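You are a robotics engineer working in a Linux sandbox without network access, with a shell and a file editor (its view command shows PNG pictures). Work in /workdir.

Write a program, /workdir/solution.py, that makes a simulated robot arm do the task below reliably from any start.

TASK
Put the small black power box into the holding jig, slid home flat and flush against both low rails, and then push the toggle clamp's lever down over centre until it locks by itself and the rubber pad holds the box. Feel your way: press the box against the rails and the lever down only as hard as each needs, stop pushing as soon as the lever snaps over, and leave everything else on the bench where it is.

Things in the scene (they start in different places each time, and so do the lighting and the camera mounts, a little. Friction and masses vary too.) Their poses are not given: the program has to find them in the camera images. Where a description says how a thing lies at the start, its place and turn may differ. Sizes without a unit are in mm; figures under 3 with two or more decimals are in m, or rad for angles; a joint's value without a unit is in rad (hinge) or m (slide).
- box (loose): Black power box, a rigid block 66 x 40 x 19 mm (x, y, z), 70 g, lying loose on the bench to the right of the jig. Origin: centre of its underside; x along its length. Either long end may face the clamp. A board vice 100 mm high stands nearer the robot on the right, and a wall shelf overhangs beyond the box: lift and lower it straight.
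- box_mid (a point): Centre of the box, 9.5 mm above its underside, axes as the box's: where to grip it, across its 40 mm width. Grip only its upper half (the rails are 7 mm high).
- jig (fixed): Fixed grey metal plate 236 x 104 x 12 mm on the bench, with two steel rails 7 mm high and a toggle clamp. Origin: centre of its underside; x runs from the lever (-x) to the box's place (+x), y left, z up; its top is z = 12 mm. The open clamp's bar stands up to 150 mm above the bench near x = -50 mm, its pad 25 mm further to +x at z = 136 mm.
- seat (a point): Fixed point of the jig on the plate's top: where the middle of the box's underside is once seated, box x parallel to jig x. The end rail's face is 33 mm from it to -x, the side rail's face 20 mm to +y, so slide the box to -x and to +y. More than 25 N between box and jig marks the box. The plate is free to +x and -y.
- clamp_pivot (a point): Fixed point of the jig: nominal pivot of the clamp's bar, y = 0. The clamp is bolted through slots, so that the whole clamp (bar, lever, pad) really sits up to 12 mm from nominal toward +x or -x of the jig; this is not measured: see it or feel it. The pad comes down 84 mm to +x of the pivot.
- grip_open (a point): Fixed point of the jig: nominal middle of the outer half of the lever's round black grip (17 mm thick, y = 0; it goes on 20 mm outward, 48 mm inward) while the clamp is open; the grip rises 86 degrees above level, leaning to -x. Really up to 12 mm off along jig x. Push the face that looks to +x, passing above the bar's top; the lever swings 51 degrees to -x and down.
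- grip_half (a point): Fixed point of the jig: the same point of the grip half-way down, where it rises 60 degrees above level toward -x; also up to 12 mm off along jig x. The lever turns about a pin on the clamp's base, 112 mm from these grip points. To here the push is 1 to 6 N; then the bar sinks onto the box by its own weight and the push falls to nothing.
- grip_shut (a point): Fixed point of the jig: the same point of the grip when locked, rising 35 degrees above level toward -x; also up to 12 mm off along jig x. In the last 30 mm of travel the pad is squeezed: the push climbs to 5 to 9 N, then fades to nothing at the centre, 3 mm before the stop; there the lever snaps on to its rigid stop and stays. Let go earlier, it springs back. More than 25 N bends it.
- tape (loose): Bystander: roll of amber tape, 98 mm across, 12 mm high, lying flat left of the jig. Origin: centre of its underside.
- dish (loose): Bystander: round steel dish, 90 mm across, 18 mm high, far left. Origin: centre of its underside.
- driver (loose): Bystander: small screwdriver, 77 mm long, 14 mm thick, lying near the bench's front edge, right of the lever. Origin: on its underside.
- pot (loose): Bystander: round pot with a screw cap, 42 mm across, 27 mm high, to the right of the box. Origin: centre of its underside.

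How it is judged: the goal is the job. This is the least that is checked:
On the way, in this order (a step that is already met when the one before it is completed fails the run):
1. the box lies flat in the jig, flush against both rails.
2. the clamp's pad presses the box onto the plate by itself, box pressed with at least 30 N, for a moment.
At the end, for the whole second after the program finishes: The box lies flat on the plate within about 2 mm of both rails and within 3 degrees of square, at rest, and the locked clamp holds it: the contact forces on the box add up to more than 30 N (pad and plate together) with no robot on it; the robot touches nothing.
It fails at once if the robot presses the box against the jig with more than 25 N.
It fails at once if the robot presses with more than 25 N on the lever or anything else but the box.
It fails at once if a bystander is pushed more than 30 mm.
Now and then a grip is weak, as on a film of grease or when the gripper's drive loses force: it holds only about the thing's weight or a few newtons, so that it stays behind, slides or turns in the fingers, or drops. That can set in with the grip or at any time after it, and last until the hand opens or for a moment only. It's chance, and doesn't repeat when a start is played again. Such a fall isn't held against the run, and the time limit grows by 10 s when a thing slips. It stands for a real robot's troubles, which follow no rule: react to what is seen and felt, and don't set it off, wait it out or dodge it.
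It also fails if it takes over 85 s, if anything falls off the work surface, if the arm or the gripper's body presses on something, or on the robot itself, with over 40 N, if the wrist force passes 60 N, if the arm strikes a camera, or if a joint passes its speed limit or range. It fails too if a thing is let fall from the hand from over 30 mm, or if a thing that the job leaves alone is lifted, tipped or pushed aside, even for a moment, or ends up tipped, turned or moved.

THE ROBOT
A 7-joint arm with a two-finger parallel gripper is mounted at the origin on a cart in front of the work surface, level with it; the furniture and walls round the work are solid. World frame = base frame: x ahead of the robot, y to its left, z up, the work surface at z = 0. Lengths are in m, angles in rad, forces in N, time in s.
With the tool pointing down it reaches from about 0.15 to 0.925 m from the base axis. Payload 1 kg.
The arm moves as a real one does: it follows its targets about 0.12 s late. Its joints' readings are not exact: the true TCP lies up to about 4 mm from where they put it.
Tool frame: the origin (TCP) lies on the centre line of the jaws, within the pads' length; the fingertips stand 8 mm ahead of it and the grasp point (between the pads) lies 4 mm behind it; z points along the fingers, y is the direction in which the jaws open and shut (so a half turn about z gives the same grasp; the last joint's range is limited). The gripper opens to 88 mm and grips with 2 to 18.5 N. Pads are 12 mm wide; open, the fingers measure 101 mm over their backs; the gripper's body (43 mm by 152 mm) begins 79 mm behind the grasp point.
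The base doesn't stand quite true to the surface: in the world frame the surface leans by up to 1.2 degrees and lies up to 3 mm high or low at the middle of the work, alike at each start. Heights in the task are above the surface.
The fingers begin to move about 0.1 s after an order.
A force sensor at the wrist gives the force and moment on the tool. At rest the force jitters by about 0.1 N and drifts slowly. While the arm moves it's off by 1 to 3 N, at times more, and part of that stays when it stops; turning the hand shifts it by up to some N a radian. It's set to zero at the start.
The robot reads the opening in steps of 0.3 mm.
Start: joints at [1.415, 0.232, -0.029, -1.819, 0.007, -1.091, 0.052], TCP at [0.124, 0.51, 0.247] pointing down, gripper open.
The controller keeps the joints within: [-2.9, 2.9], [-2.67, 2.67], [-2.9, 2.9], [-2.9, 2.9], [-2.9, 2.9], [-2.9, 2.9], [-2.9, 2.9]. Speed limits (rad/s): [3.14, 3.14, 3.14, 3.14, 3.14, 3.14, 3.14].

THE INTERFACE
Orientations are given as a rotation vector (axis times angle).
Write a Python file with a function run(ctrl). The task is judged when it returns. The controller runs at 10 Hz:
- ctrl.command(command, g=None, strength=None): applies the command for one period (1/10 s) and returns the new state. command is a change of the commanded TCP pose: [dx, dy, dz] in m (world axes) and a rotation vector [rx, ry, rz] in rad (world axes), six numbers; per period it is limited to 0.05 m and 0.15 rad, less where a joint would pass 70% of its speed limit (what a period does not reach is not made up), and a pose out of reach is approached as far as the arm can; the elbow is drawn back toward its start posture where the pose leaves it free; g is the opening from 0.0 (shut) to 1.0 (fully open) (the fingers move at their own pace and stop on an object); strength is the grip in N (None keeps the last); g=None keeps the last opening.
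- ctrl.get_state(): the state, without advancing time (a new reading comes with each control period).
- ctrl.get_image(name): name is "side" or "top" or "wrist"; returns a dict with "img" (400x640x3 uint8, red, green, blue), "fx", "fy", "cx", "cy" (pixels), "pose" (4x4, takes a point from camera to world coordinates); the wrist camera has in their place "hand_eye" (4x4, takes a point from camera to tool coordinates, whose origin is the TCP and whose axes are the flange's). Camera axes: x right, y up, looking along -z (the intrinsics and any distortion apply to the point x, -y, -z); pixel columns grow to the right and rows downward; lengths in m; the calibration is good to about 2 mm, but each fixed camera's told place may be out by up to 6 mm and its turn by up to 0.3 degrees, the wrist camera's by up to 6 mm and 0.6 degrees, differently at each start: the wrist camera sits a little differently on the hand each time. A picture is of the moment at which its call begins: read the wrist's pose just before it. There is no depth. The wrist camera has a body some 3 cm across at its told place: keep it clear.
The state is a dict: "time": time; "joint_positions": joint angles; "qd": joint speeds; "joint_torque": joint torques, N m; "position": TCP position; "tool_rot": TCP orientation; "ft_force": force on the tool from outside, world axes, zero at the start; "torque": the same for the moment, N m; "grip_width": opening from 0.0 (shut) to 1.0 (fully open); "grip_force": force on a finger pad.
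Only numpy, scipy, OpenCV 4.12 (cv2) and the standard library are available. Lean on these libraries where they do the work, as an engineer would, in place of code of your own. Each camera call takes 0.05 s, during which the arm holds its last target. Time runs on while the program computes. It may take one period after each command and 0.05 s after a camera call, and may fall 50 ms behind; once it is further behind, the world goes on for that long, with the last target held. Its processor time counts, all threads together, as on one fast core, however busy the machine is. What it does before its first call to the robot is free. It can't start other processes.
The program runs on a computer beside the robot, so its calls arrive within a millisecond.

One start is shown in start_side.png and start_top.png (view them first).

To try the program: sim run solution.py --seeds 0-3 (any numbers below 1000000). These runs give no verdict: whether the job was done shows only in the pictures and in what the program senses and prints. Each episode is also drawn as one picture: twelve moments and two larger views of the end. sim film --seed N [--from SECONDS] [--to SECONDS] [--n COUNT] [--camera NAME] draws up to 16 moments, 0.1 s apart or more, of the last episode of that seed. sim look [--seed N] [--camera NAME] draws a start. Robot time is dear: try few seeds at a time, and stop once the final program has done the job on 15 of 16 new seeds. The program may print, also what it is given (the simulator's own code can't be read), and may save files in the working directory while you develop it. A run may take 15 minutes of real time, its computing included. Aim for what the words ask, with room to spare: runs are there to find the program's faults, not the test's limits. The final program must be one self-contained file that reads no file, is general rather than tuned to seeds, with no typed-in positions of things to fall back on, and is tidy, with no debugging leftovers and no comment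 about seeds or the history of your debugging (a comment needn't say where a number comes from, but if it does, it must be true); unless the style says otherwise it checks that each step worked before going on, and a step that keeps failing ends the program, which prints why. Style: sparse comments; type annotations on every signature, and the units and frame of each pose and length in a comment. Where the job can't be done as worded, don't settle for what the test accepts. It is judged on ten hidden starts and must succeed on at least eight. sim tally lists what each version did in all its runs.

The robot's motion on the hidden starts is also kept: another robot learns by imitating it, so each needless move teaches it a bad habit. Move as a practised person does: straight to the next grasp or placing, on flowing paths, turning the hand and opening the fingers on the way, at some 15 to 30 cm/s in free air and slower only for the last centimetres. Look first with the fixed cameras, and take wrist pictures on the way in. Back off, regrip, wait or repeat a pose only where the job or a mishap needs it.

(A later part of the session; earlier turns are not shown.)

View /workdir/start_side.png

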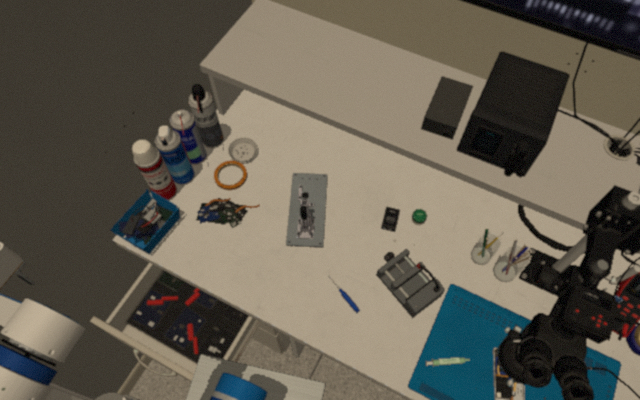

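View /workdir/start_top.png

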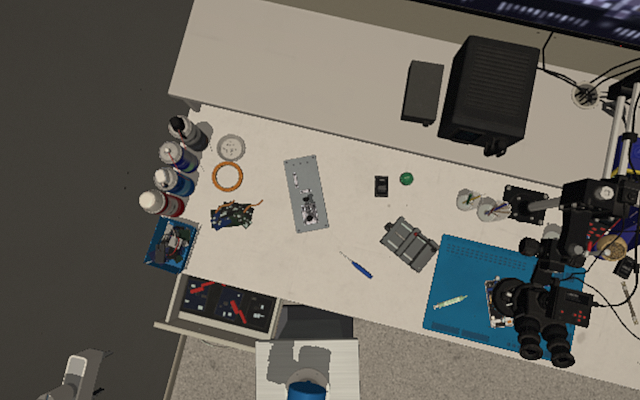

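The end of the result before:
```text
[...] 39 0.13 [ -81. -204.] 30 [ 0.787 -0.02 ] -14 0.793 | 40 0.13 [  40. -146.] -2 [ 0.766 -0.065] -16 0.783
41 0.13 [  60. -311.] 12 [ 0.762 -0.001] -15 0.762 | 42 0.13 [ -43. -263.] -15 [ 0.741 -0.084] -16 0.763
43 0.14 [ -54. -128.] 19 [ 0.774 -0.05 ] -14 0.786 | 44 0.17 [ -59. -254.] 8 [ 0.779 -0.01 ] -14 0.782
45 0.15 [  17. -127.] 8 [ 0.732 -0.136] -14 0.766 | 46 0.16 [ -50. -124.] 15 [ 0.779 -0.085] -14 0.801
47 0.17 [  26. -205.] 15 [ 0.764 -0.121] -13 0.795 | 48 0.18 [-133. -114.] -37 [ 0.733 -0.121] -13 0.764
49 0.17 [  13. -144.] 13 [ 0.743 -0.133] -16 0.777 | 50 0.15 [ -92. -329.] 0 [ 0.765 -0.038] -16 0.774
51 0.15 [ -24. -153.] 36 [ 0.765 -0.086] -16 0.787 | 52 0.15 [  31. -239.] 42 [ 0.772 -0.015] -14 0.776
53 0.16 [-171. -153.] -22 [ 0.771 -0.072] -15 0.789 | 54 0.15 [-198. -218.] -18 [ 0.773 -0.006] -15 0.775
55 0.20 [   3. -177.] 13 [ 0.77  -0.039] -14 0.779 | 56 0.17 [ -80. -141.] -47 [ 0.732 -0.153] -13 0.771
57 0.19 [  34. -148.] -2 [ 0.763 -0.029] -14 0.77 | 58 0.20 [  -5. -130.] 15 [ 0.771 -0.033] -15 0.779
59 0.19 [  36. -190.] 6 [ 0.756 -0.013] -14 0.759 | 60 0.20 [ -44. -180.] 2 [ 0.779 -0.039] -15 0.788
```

```bash
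cd /workdir; ./go 0
```

```text
seed 0: ran (19.45 s)
  peaks (forces smoothed over 0.04 s; joint_speed as a share of its limit): {'wrist_N': 23.3, 'joint_speed': 0.19}
  printed:
    DBG 7 [4, 11, 11, 10, 9, 8] [-1.78  2.31 -2.62] [-0.6   0.1   0.61] [-5.78  4.91 -2.89] [-0.22 -0.77  0.41] clamp -0.0015
    DBG box [  76.63 -214.6     0.14] 30.736121598278388 0.9924812030075187
    DBG lean 0.0 0.031452898378618865 0.034961106166405645
    DBG held [0. 0. 0.] [0. 0. 0.] 0.0
    DBG held [0. 0. 0.] [0. 0. 0.] 0.0
    DBG held [ 3.9   0.11 -3.87] [-0.01 -4.71 -0.04] 0.288135593220339
    DBG 2 [ 3.46 -4.98  3.89] [ 4.57 -4.87  6.99] [-0.48 -0.47 -0.25]
    DBG 2 [ 3.46 -4.98  3.49] [ 3.86 -4.32  4.58] [-0.51 -0.19 -0.13]
    DBG 2 [ 3.46 -4.98  3.09] [ 3.72 -4.61  3.54] [-0.13 -0.23  0.02]
    DBG 2 [ 3.46 -4.98  2.69] [ 3.5  -4.86  2.53] [-0.25 -0.16  0.06]
    DBG 2 [ 3.46 -4.98  2.29] [ 3.3  -5.02  1.74] [-0.25 -0.05 -0.2 ]
    DBG 2 [ 3.46 -4.98  1.89] [ 3.35 -5.03  1.59] [-0.29 -0.17  0.09]
    DBG 2 [ 3.46 -4.98  1.49] [ 3.47 -5.    1.55] [-0.15 -0.36  0.21]
    DBG 2 [ 3.46 -4.98  1.09] [ 3.52 -4.96  1.37] [-0.33 -0.48  0.33]
    DBG 2 [ 3.46 -4.98  0.69] [ 3.53 -4.93  1.07] [-0.34 -0.23  0.27]
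    DBG 2 [ 3.46 -4.98  0.29] [ 3.54 -4.92  0.73] [-0.3  -0.32 -0.04]
    DBG 2 [ 3.46 -4.98 -0.11] [ 3.54 -4.91  0.35] [-0.12 -0.58 -0.14]
    DBG 2 [ 3.46 -4.98 -0.51] [ 3.54 -4.91 -0.04] [-0.2  -0.25 -0.02]
    DBG 2 [ 3.46 -4.98 -0.91] [ 3.54 -4.9  -0.43] [-0.32 -0.23 -0.12]
    DBG 2 [ 3.46 -4.98 -1.31] [ 3.54 -4.9  -0.83] [-0.55 -0.41  0.03]
    DBG 2 [ 3.46 -4.98 -1.71] [ 3.54 -4.89 -1.23] [-0.35 -0.57  0.01]
    DBG 2 [ 3.46 -4.98 -2.11] [ 3.54 -4.9  -1.63] [-0.23 -0.4   0.06]
    DBG 2 [ 3.46 -4.98 -2.51] [ 3.54 -4.89 -2.03] [-0.35 -0.36  0.18]
    DBG 2 [ 3.46 -4.98 -2.91] [ 3.55 -4.9  -2.42] [-0.13 -0.35  0.03]
    DBG 2 [ 3.46 -4.98 -3.31] [ 3.55 -4.89 -2.83] [-0.27 -0.31  0.05]
    DBG 2 [ 3.46 -4.98 -3.71] [ 3.54 -4.9  -3.23] [-0.21 -0.32  0.  ]
    DBG 2 [ 3.46 -4.98 -4.11] [ 3.54 -4.89 -3.63] [-0.14 -0.58  0.15]
    DBG 2 [ 3.46 -4.98 -4.51] [ 3.54 -4.89 -4.03] [-0.31 -0.62  0.03]
    DBG 2 [ 3.46 -4.98 -4.91] [ 3.55 -4.9  -4.41] [-0.15 -0.36  0.24]
    DBG 2 [ 3.46 -4.98 -5.31] [ 3.55 -4.88 -4.79] [-0.28 -0.37  0.16]
    DBG 2 [ 3.46 -4.98 -5.71] [ 3.58 -4.89 -5.13] [-0.35 -0.42 -0.04]
    DBG 2 [ 3.46 -4.98 -6.11] [ 3.59 -4.87 -5.48] [-0.26 -0.26 -0.02]
    DBG 2 [ 3.46 -4.98 -6.51] [ 3.61 -4.88 -5.81] [-0.5  -0.44  0.24]
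    DBG 2 [ 3.46 -4.98 -6.91] [ 3.64 -4.86 -6.12] [-0.16 -0.53 -0.  ]
    DBG 2 [ 3.46 -4.98 -7.31] [ 3.68 -4.84 -6.42] [-0.31 -0.26 -0.03]
    DBG 2 [ 3.46 -4.98 -7.71] [ 3.72 -4.84 -6.71] [-0.16 -0.24  0.13]
    DBG hold [ 3.72 -4.83 -6.98] [-0.14 -0.31  0.24]
    DBG hold [ 3.68 -4.85 -7.23] [-0.42 -0.39  0.17]
    DBG hold [ 3.62 -4.86 -7.44] [-0.32 -0.39  0.  ]
    DBG 0 [ 3.06 -4.98 -7.71] [ 3.51 -4.89 -7.69] [-0.14 -0.34  0.11]
    DBG 0 [ 2.66 -4.98 -7.71] [ 3.04 -4.95 -8.13] [-0.02 -0.17  0.06]
    DBG 0 [ 2.26 -4.98 -7.71] [ 2.69 -4.98 -8.45] [-0.12 -0.37  0.21]
    DBG 0 [ 1.86 -4.98 -7.71] [ 2.14 -4.97 -8.41] [-0.3  -0.35 -0.07]
    DBG 0 [ 1.46 -4.98 -7.71] [ 1.74 -4.95 -8.2 ] [-0.42 -0.42 -0.1 ]
    DBG 0 [ 1.06 -4.98 -7.71] [ 1.47 -4.92 -7.95] [-0.42 -0.4  -0.24]
    DBG 0 [ 0.66 -4.98 -7.71] [ 1.13 -4.91 -7.81] [-0.24 -0.17 -0.04]
    DBG 0 [ 0.26 -4.98 -7.71] [ 0.75 -4.9  -7.74] [-0.31 -0.21  0.13]
    DBG 0 [-0.14 -4.98 -7.71] [ 0.37 -4.9  -7.71] [-0.1  -0.54 -0.01]
    DBG 0 [-0.54 -4.98 -7.71] [-0.03 -4.89 -7.69] [-0.3  -0.46  0.04]
    DBG 0 [-0.94 -4.98 -7.71] [-0.42 -4.89 -7.68] [ 0.07 -0.32 -0.28]
    DBG 0 [-1.34 -4.98 -7.71] [-0.81 -4.89 -7.68] [-0.29 -0.3  -0.26]
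    DBG 0 [-1.74 -4.98 -7.71] [-1.21 -4.89 -7.68] [-0.01 -0.28 -0.12]
    DBG 0 [-2.14 -4.98 -7.71] [-1.61 -4.89 -7.68] [-0.15 -0.1  -0.08]
    DBG 0 [-2.54 -4.98 -7.71] [-2.01 -4.9  -7.68] [-0.1  -0.15 -0.16]
    DBG 0 [-2.94 -4.98 -7.71] [-2.41 -4.89 -7.68] [-0.43 -0.32  0.1 ]
    DBG 0 [-3.34 -4.98 -7.71] [-2.81 -4.89 -7.68] [-0.22 -0.17  0.11]
    DBG 0 [-3.74 -4.98 -7.71] [-3.2  -4.89 -7.68] [-0.14 -0.16  0.06]
    DBG 0 [-4.14 -4.98 -7.71] [-3.61 -4.89 -7.68] [-0.37 -0.37  0.12]
    DBG 0 [-4.54 -4.98 -7.71] [-4.01 -4.89 -7.68] [-0.29 -0.25  0.01]
    DBG 0 [-4.94 -4.98 -7.71] [-4.41 -4.89 -7.68] [-0.24 -0.35 -0.01]
    DBG 0 [-5.34 -4.98 -7.71] [-4.81 -4.89 -7.68] [-0.09 -0.35  0.03]
    DBG 0 [-5.74 -4.98 -7.71] [-5.21 -4.89 -7.67] [ 0.09 -0.31 -0.02]
    DBG 0 [-6.14 -4.98 -7.71] [-5.61 -4.9  -7.68] [-0.14 -0.28  0.06]
    DBG 0 [-6.54 -4.98 -7.71] [-6.01 -4.9  -7.68] [-0.1  -0.35  0.11]
    DBG 0 [-6.94 -4.98 -7.71] [-6.41 -4.9  -7.68] [-0.44 -0.21  0.2 ]
    DBG 0 [-7.34 -4.98 -7.71] [-6.81 -4.89 -7.68] [-0.36 -0.23 -0.02]
    DBG 0 [-7.74 -4.98 -7.71] [-7.21 -4.88 -7.68] [-0.36 -0.26 -0.1 ]
    DBG 0 [-8.14 -4.98 -7.71] [-7.61 -4.91 -7.67] [-0.39 -0.34  0.03]
    DBG 0 [-8.54 -4.98 -7.71] [-8.01 -4.89 -7.68] [-0.27 -0.31 -0.  ]
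    DBG hold [-8.36 -4.9  -7.68] [-0.52 -0.3   0.06]
    DBG hold [-8.45 -4.89 -7.67] [-0.47 -0.24 -0.03]
    DBG hold [-8.45 -4.88 -7.67] [-0.4  -0.16  0.05]
    DBG 1 [-8.54 -4.58 -7.71] [-8.45 -4.85 -7.68] [-0.33 -0.31  0.11]
    DBG 1 [-8.54 -4.18 -7.71] [-8.47 -4.61 -7.7 ] [-0.27 -0.35  0.07]
    DBG 1 [-8.54 -3.78 -7.71] [-8.48 -4.37 -7.72] [-0.37 -0.38 -0.01]
    DBG 1 [-8.54 -3.38 -7.71] [-8.5  -4.15 -7.73] [-0.32 -0.33  0.04]
    DBG 1 [-8.54 -2.98 -7.71] [-8.52 -3.94 -7.75] [-0.32 -0.45 -0.02]
    DBG 1 [-8.54 -2.58 -7.71] [-8.53 -3.73 -7.76] [-0.35 -0.48 -0.  ]
    DBG 1 [-8.54 -2.18 -7.71] [-8.64 -3.55 -7.77] [-0.29 -0.53 -0.04]
    DBG 1 [-8.54 -1.78 -7.71] [-8.83 -3.03 -7.8 ] [-0.34 -0.46 -0.19]
    DBG 1 [-8.54 -1.38 -7.71] [-8.88 -2.33 -7.73] [-0.29 -0.53  0.18]
    DBG 1 [-8.54 -0.98 -7.71] [-8.62 -1.61 -7.53] [-0.69 -0.35 -0.05]
    DBG 1 [-8.54 -0.58 -7.71] [-8.49 -1.04 -7.41] [-0.31 -0.27  0.11]
    DBG 1 [-8.54 -0.18 -7.71] [-8.42 -0.55 -7.31] [-0.2  -0.59  0.  ]
    DBG 1 [-8.54  0.22 -7.71] [-8.36 -0.1  -7.23] [-0.19 -0.24  0.07]
    DBG 1 [-8.54  0.62 -7.71] [-8.31  0.31 -7.16] [-0.28 -0.71 -0.21]
    DBG 1 [-8.54  1.02 -7.71] [-8.28  0.73 -7.1 ] [ 0.02 -0.61 -0.09]
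    DBG 1 [-8.54  1.42 -7.71] [-8.34  1.09 -7.31] [ 0.04 -0.42 -0.16]
    DBG 1 [-8.54  1.82 -7.71] [-8.42  1.48 -7.52] [-0.27 -0.26  0.01]
    DBG 1 [-8.54  2.22 -7.71] [-8.45  1.86 -7.61] [-0.27 -0.14 -0.06]
    DBG 1 [-8.54  2.62 -7.71] [-8.46  2.26 -7.65] [-0.33 -0.42 -0.08]
    DBG 1 [-8.54  3.02 -7.71] [-8.46  2.65 -7.66] [-0.25 -0.32 -0.16]
    DBG 1 [-8.54  3.42 -7.71] [-8.46  3.06 -7.67] [-0.18 -0.38 -0.09]
    DBG 1 [-8.54  3.82 -7.71] [-8.46  3.46 -7.67] [-0.3  -0.35  0.03]
    DBG 1 [-8.54  4.22 -7.71] [-8.46  3.85 -7.68] [-0.45 -0.43 -0.1 ]
    DBG 1 [-8.54  4.62 -7.71] [-8.47  4.25 -7.68] [-0.45 -0.19 -0.02]
    DBG 1 [-8.54  5.02 -7.71] [-8.46  4.66 -7.67] [-0.33 -0.31  0.02]
    DBG 1 [-8.54  5.42 -7.71] [-8.47  5.05 -7.69] [-0.49 -0.19 -0.03]
    DBG 1 [-8.54  5.82 -7.71] [-8.46  5.45 -7.67] [-0.31 -0.24  0.04]
    DBG 1 [-8.54  6.22 -7.71] [-8.47  5.85 -7.68] [-0.15 -0.45 -0.06]
    DBG 1 [-8.54  6.62 -7.71] [-8.46  6.26 -7.67] [-0.11 -0.5   0.03]
    DBG 1 [-8.54  7.02 -7.71] [-8.45  6.65 -7.68] [-0.42 -0.46  0.06]
    DBG hold [-8.46  7.01 -7.68] [-0.55 -0.35  0.02]
    DBG hold [-8.47  7.12 -7.7 ] [-0.2  -0.39 -0.16]
    DBG hold [-8.47  7.18 -7.69] [-0.32 -0.39  0.02]
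    stopped: the hand met something on its way
    rec 195473
seed 0 drawn, picture: /workdir/pics/film_3_0.png
1 run
```

```bash
cd /workdir; cat > show.py <<'E'
import pickle,sys,cv2,numpy as np
np.set_printoptions(precision=2,suppress=True,linewidth=200)
L,P=pickle.load(open(f'rec/{sys.argv[1]}.pkl','rb'))
im=[cv2.putText(cv2.convertScaleAbs(p['img'][:,:,::-1],alpha=1.3),'%.2f'%s['time'],(5,20),0,.7,(0,0,255),2) for n,s,p in P if n=='wrist'][1:]
if len(sys.argv)>4: im=im[int(sys.argv[4]):]
im=im[:15];im+=[im[0]*0]*(-len(im)%3)
cv2.imwrite('a.png',np.vstack([np.hstack(im[i:i+3]) for i in range(0,len(im),3)]))
if len(sys.argv)>2:
  for c,g,s in L:
    if float(sys.argv[2])<=s['time']<=float(sys.argv[3]): print('%.2f'%s['time'],c[:3]*1e3,s['position']*1e3,'g %.2f %.1f %.1f'%(g,s['grip_width']*88,s['grip_force']),s['ft_force'])
E
python3 show.py 195473 0 8.5
```

View /workdir/a.png

View /workdir/pics/film_3_0.png

```text
0.20 [ 5.86 -6.04 -0.08] [124.34 509.96 246.9 ] g 1.00 88.1 0.0 [-0.57  0.42  0.  ]
0.30 [ 5.86 -6.04 -0.08] [128.21 506.33 247.3 ] g 1.00 88.1 0.0 [-0.45  0.27  0.31]
0.40 [ 11.88 -12.25  -0.17] [135.27 498.89 246.87] g 1.00 88.1 0.0 [-0.92  0.36  0.5 ]
0.50 [ 16.76 -17.28  -0.24] [146.76 487.05 246.44] g 1.00 88.1 0.0 [-0.38  0.43  0.39]
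0.60 [ 18.82 -19.41  -0.27] [163.02 470.46 246.14] g 1.00 88.1 0.0 [-0.94  0.07 -0.05]
0.70 [ 18.82 -19.41  -0.27] [181.68 451.39 245.93] g 1.00 88.1 0.0 [-0.89 -0.01  0.09]
0.80 [ 18.82 -19.41  -0.27] [200.6  431.95 245.68] g 1.00 88.1 0.0 [-0.51  0.29 -0.58]
0.90 [ 18.82 -19.41  -0.27] [219.39 412.57 245.4 ] g 1.00 88.1 0.0 [-0.51 -0.59 -0.32]
1.00 [ 18.82 -19.41  -0.27] [238.15 393.13 245.12] g 1.00 88.1 0.0 [ 0.39  0.22 -0.74]
1.10 [ 18.82 -19.41  -0.27] [256.91 373.69 244.86] g 1.00 88.1 0.0 [ 0.27 -0.03 -0.31]
1.20 [ 18.82 -19.41  -0.27] [275.64 354.26 244.59] g 1.00 88.1 0.0 [ 1.06  0.89 -0.45]
1.30 [ 18.82 -19.41  -0.27] [294.38 334.84 244.33] g 1.00 88.1 0.0 [-0.87 -0.24 -0.3 ]
1.40 [ 18.82 -19.41  -0.27] [313.04 315.37 244.4 ] g 1.00 88.1 0.0 [ 0.4   1.34 -0.5 ]
1.50 [ 18.82 -19.41  -0.27] [330.95 295.06 243.92] g 1.00 88.1 0.0 [ 0.51  0.67 -0.11]
1.60 [ 18.82 -19.41  -0.27] [349.41 275.5  243.52] g 1.00 88.1 0.0 [0.4  0.81 0.28]
1.70 [ 18.82 -19.41  -0.27] [368.18 256.24 243.29] g 1.00 88.1 0.0 [ 0.42 -0.02 -0.16]
1.85 [ 18.82 -19.41  -0.27] [390.52 232.98 242.9 ] g 1.00 88.1 0.0 [ 0.46 -0.12 -0.34]
1.95 [ 18.82 -19.41  -0.27] [406.13 217.23 242.78] g 1.00 88.1 0.0 [ 1.58 -0.03 -0.46]
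2.05 [ 18.55 -19.65  -0.44] [424.45 198.34 242.58] g 1.00 88.1 0.0 [1.7  0.04 0.15]
2.20 [ 17.76 -20.32  -0.91] [446.28 174.55 241.9 ] g 1.00 88.1 0.0 [-0.84 -0.35  0.18]
2.30 [ 16.83 -21.04  -1.45] [461.05 158.03 241.25] g 1.00 88.1 0.0 [0.46 0.88 0.69]
2.40 [ 15.9  -21.69  -1.97] [477.62 137.66 240.  ] g 1.00 88.1 0.0 [ 0.68 -0.32 -0.7 ]
2.55 [ 14.8  -22.38  -2.56] [496.4  111.47 237.57] g 1.00 88.1 0.0 [-0.05  0.01  0.03]
2.65 [ 13.71 -22.99  -3.11] [508.81  93.24 235.6 ] g 1.00 88.1 0.0 [ 1.02 -0.18  0.17]
2.75 [ 12.61 -23.54  -3.65] [522.25  71.05 232.73] g 1.00 88.1 0.0 [ 1.35  0.74 -1.1 ]
2.90 [ 11.34 -24.09  -4.24] [536.81  42.   228.37] g 1.00 88.1 0.0 [ 0.68 -0.59  0.46]
3.00 [ 10.14 -24.53  -4.77] [546.36  21.08 225.26] g 1.00 88.1 0.0 [ 0.06 -1.81  0.56]
3.10 [  8.95 -24.91  -5.29] [556.32  -2.76 220.77] g 1.00 88.1 0.0 [1.6  0.69 0.49]
3.25 [  7.62 -25.25  -5.83] [566.6  -32.8  214.36] g 1.00 88.1 0.0 [ 0.53 -0.42  0.5 ]
3.35 [  6.41 -25.5   -6.3 ] [573.23 -53.28 209.74] g 1.00 88.1 0.0 [ 0.5  -1.48  0.27]
3.45 [  5.25 -25.69  -6.74] [579.56 -78.06 203.74] g 1.00 88.1 0.0 [ 0.54 -0.55  0.88]
3.60 [  3.96 -25.83  -7.21] [ 585.32 -109.12  195.55] g 1.00 88.1 0.0 [-0.07 -0.02 -0.79]
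3.70 [  2.92 -25.9   -7.57] [ 589.06 -130.06  189.85] g 1.00 88.1 0.0 [ 0.89 -0.95  0.43]
3.80 [  2.41 -25.92  -7.74] [ 592.01 -155.24  182.6 ] g 1.00 88.1 0.0 [ 1.45 -1.05  0.56]
3.95 [  2.15 -23.15  -6.92] [ 594.14 -186.29  173.29] g 1.00 88.1 0.0 [ 0.65  0.05 -0.28]
4.05 [  1.65 -17.77  -8.99] [ 596.42 -204.81  167.48] g 1.00 88.1 0.0 [ 1.22 -0.89  0.34]
4.15 [  1.11 -11.94 -16.19] [ 598.3  -223.06  158.43] g 1.00 88.1 0.0 [ 1.27 -1.82 -0.01]
4.25 [  0.34  -3.65 -20.14] [ 599.85 -235.84  143.85] g 0.64 88.1 0.0 [ 0.91 -1.93  0.8 ]
4.35 [  0.    -0.02 -16.61] [ 601.67 -240.41  125.19] g 0.64 76.5 0.0 [ 1.18 -1.59 -0.71]
4.50 [ -0.     0.55 -14.91] [ 601.52 -240.23  103.79] g 0.64 57.5 0.0 [ 1.03 -0.8  -0.18]
4.60 [ -0.     0.55 -14.86] [ 602.71 -239.45   91.52] g 0.64 56.2 0.0 [ 1.45 -0.48  0.13]
4.70 [ -0.     0.53 -14.87] [ 602.74 -238.11   76.41] g 0.64 55.9 0.0 [ 0.71 -1.53  0.26]
4.80 [ -0.03   0.29 -14.82] [ 602.61 -237.27   61.03] g 0.64 55.9 0.0 [ 0.7  -1.13 -0.47]
4.90 [ -0.04   0.   -10.49] [ 602.35 -236.84   46.48] g 0.64 55.9 0.0 [ 1.37 -1.21  0.1 ]
5.00 [-0.03 -0.05 -6.07] [ 602.07 -236.76   35.33] g 0.64 55.9 0.0 [ 1.36 -1.16 -0.14]
5.10 [-0.03 -0.05 -5.96] [ 602.22 -237.03   28.3 ] g 0.64 55.9 0.0 [ 0.44 -0.76 -0.58]
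5.20 [-0.02 -0.03 -3.39] [ 602.35 -237.21   22.87] g 0.64 55.9 0.0 [ 0.89 -1.37 -0.43]
5.30 [0. 0. 0.] [ 602.21 -237.18   19.28] g 0.00 55.9 0.0 [ 1.23 -0.9  -0.36]
5.40 [0. 0. 0.] [ 602.2  -237.22   18.08] g 0.00 44.6 0.0 [ 0.82 -0.54 -0.35]
5.50 [0. 0. 0.] [ 602.33 -237.4    17.92] g 0.00 40.6 16.0 [ 0.06 -0.3   2.93]
5.60 [0.02 0.04 4.65] [ 602.23 -237.26   18.02] g 0.00 40.6 16.0 [ 0.83 -1.   -1.2 ]
5.70 [ 0.05  0.13 11.22] [ 601.35 -236.6    21.55] g 0.00 40.6 7.7 [ 1.04 -1.09 -0.74]
5.80 [0.68 4.15 9.37] [ 600.85 -236.09   30.98] g 0.00 23.3 0.0 [ 1.34 -0.86 -0.02]
5.90 [1.54 9.8  1.48] [ 602.19 -233.9    40.85] g 0.00 3.0 0.0 [ 0.99 -2.19  0.87]
6.00 [ 2.1  13.38 -0.14] [ 605.46 -225.3    45.29] g 0.00 0.3 0.0 [ 1.83 -0.67  0.83]
6.10 [ 2.4  15.31 -0.16] [ 607.83 -211.28   45.65] g 0.00 0.3 0.0 [ 1.27 -0.49  0.44]
6.20 [ 2.4  15.31 -0.16] [ 610.09 -196.     45.3 ] g 0.00 0.3 0.0 [ 0.78 -1.16  0.38]
6.30 [ 2.4  15.31 -0.16] [ 612.48 -180.6    45.11] g 0.00 0.3 0.0 [ 0.14 -2.03  0.09]
6.40 [ 2.4  15.31 -0.16] [ 614.88 -165.18   44.96] g 0.00 0.3 0.0 [ 0.74 -1.11 -0.63]
6.50 [ 2.4  15.31 -0.16] [ 617.27 -149.79   44.78] g 0.00 0.3 0.0 [-0.05 -1.42 -0.45]
6.60 [ 2.4  15.31 -0.16] [ 619.65 -134.43   44.63] g 0.00 0.3 0.0 [ 0.6  -1.72 -0.27]
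6.75 [ 2.4  15.31 -0.16] [ 622.55 -115.76   44.49] g 0.00 0.3 0.0 [ 1.06 -1.67  0.15]
6.85 [ 2.4  15.31 -0.16] [ 624.46 -103.61   44.75] g 0.00 0.3 0.0 [ 1.92 -1.69  0.83]
6.95 [ 2.4  15.31 -0.16] [626.64 -88.57  44.96] g 0.00 0.3 0.0 [ 0.76 -1.37  0.49]
7.10 [ 2.4  15.31 -0.16] [628.82 -69.76  44.88] g 0.00 0.3 0.0 [ 1.16 -1.24  0.53]
7.20 [ 2.28 14.58 -0.15] [630.64 -57.7   44.81] g 0.00 0.3 0.0 [ 0.63 -1.57  0.14]
7.30 [ 1.54  9.83 -0.2 ] [632.88 -43.7   44.62] g 0.00 0.3 0.0 [ 0.94 -1.39 -0.3 ]
7.45 [ 0.75  4.88 -5.67] [634.69 -31.48  43.73] g 0.00 0.3 0.0 [ 0.86 -0.93  0.26]
7.55 [-0.    0.08 -5.28] [635.62 -29.5   39.58] g 0.00 0.3 0.0 [ 1.35 -1.3   0.02]
7.65 [-0.  -0.  -0.4] [636.22 -27.39  34.53] g 0.00 0.3 0.0 [ 0.75 -1.62 -0.22]
7.75 [-0.  -0.  -0.4] [635.72 -26.68  32.12] g 0.00 0.3 0.0 [ 0.81 -1.34 -0.1 ]
7.85 [-0.  -0.  -0.4] [635.51 -26.92  31.08] g 0.00 0.3 0.0 [ 1.16 -1.48  0.05]
7.95 [-0.  -0.  -0.4] [635.23 -27.1   30.08] g 0.00 0.3 0.0 [ 1.07 -1.38  0.09]
8.05 [-0.  -0.  -0.4] [635.01 -27.2   29.28] g 0.00 0.3 0.0 [ 1.09 -1.28 -0.17]
8.15 [-0.  -0.  -0.4] [635.05 -27.22  29.13] g 0.00 0.3 0.0 [ 1.02 -1.38  0.11]
8.25 [-0.  -0.  -0.4] [635.16 -27.23  29.09] g 0.00 0.3 0.0 [ 1.1  -1.6   0.24]
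8.35 [-0.  -0.  -0.4] [635.21 -27.21  28.91] g 0.00 0.3 0.0 [ 0.9  -1.66  0.36]
8.45 [-0.  -0.  -0.4] [635.23 -27.19  28.61] g 0.00 0.3 0.0 [ 0.97 -1.42  0.29]
```

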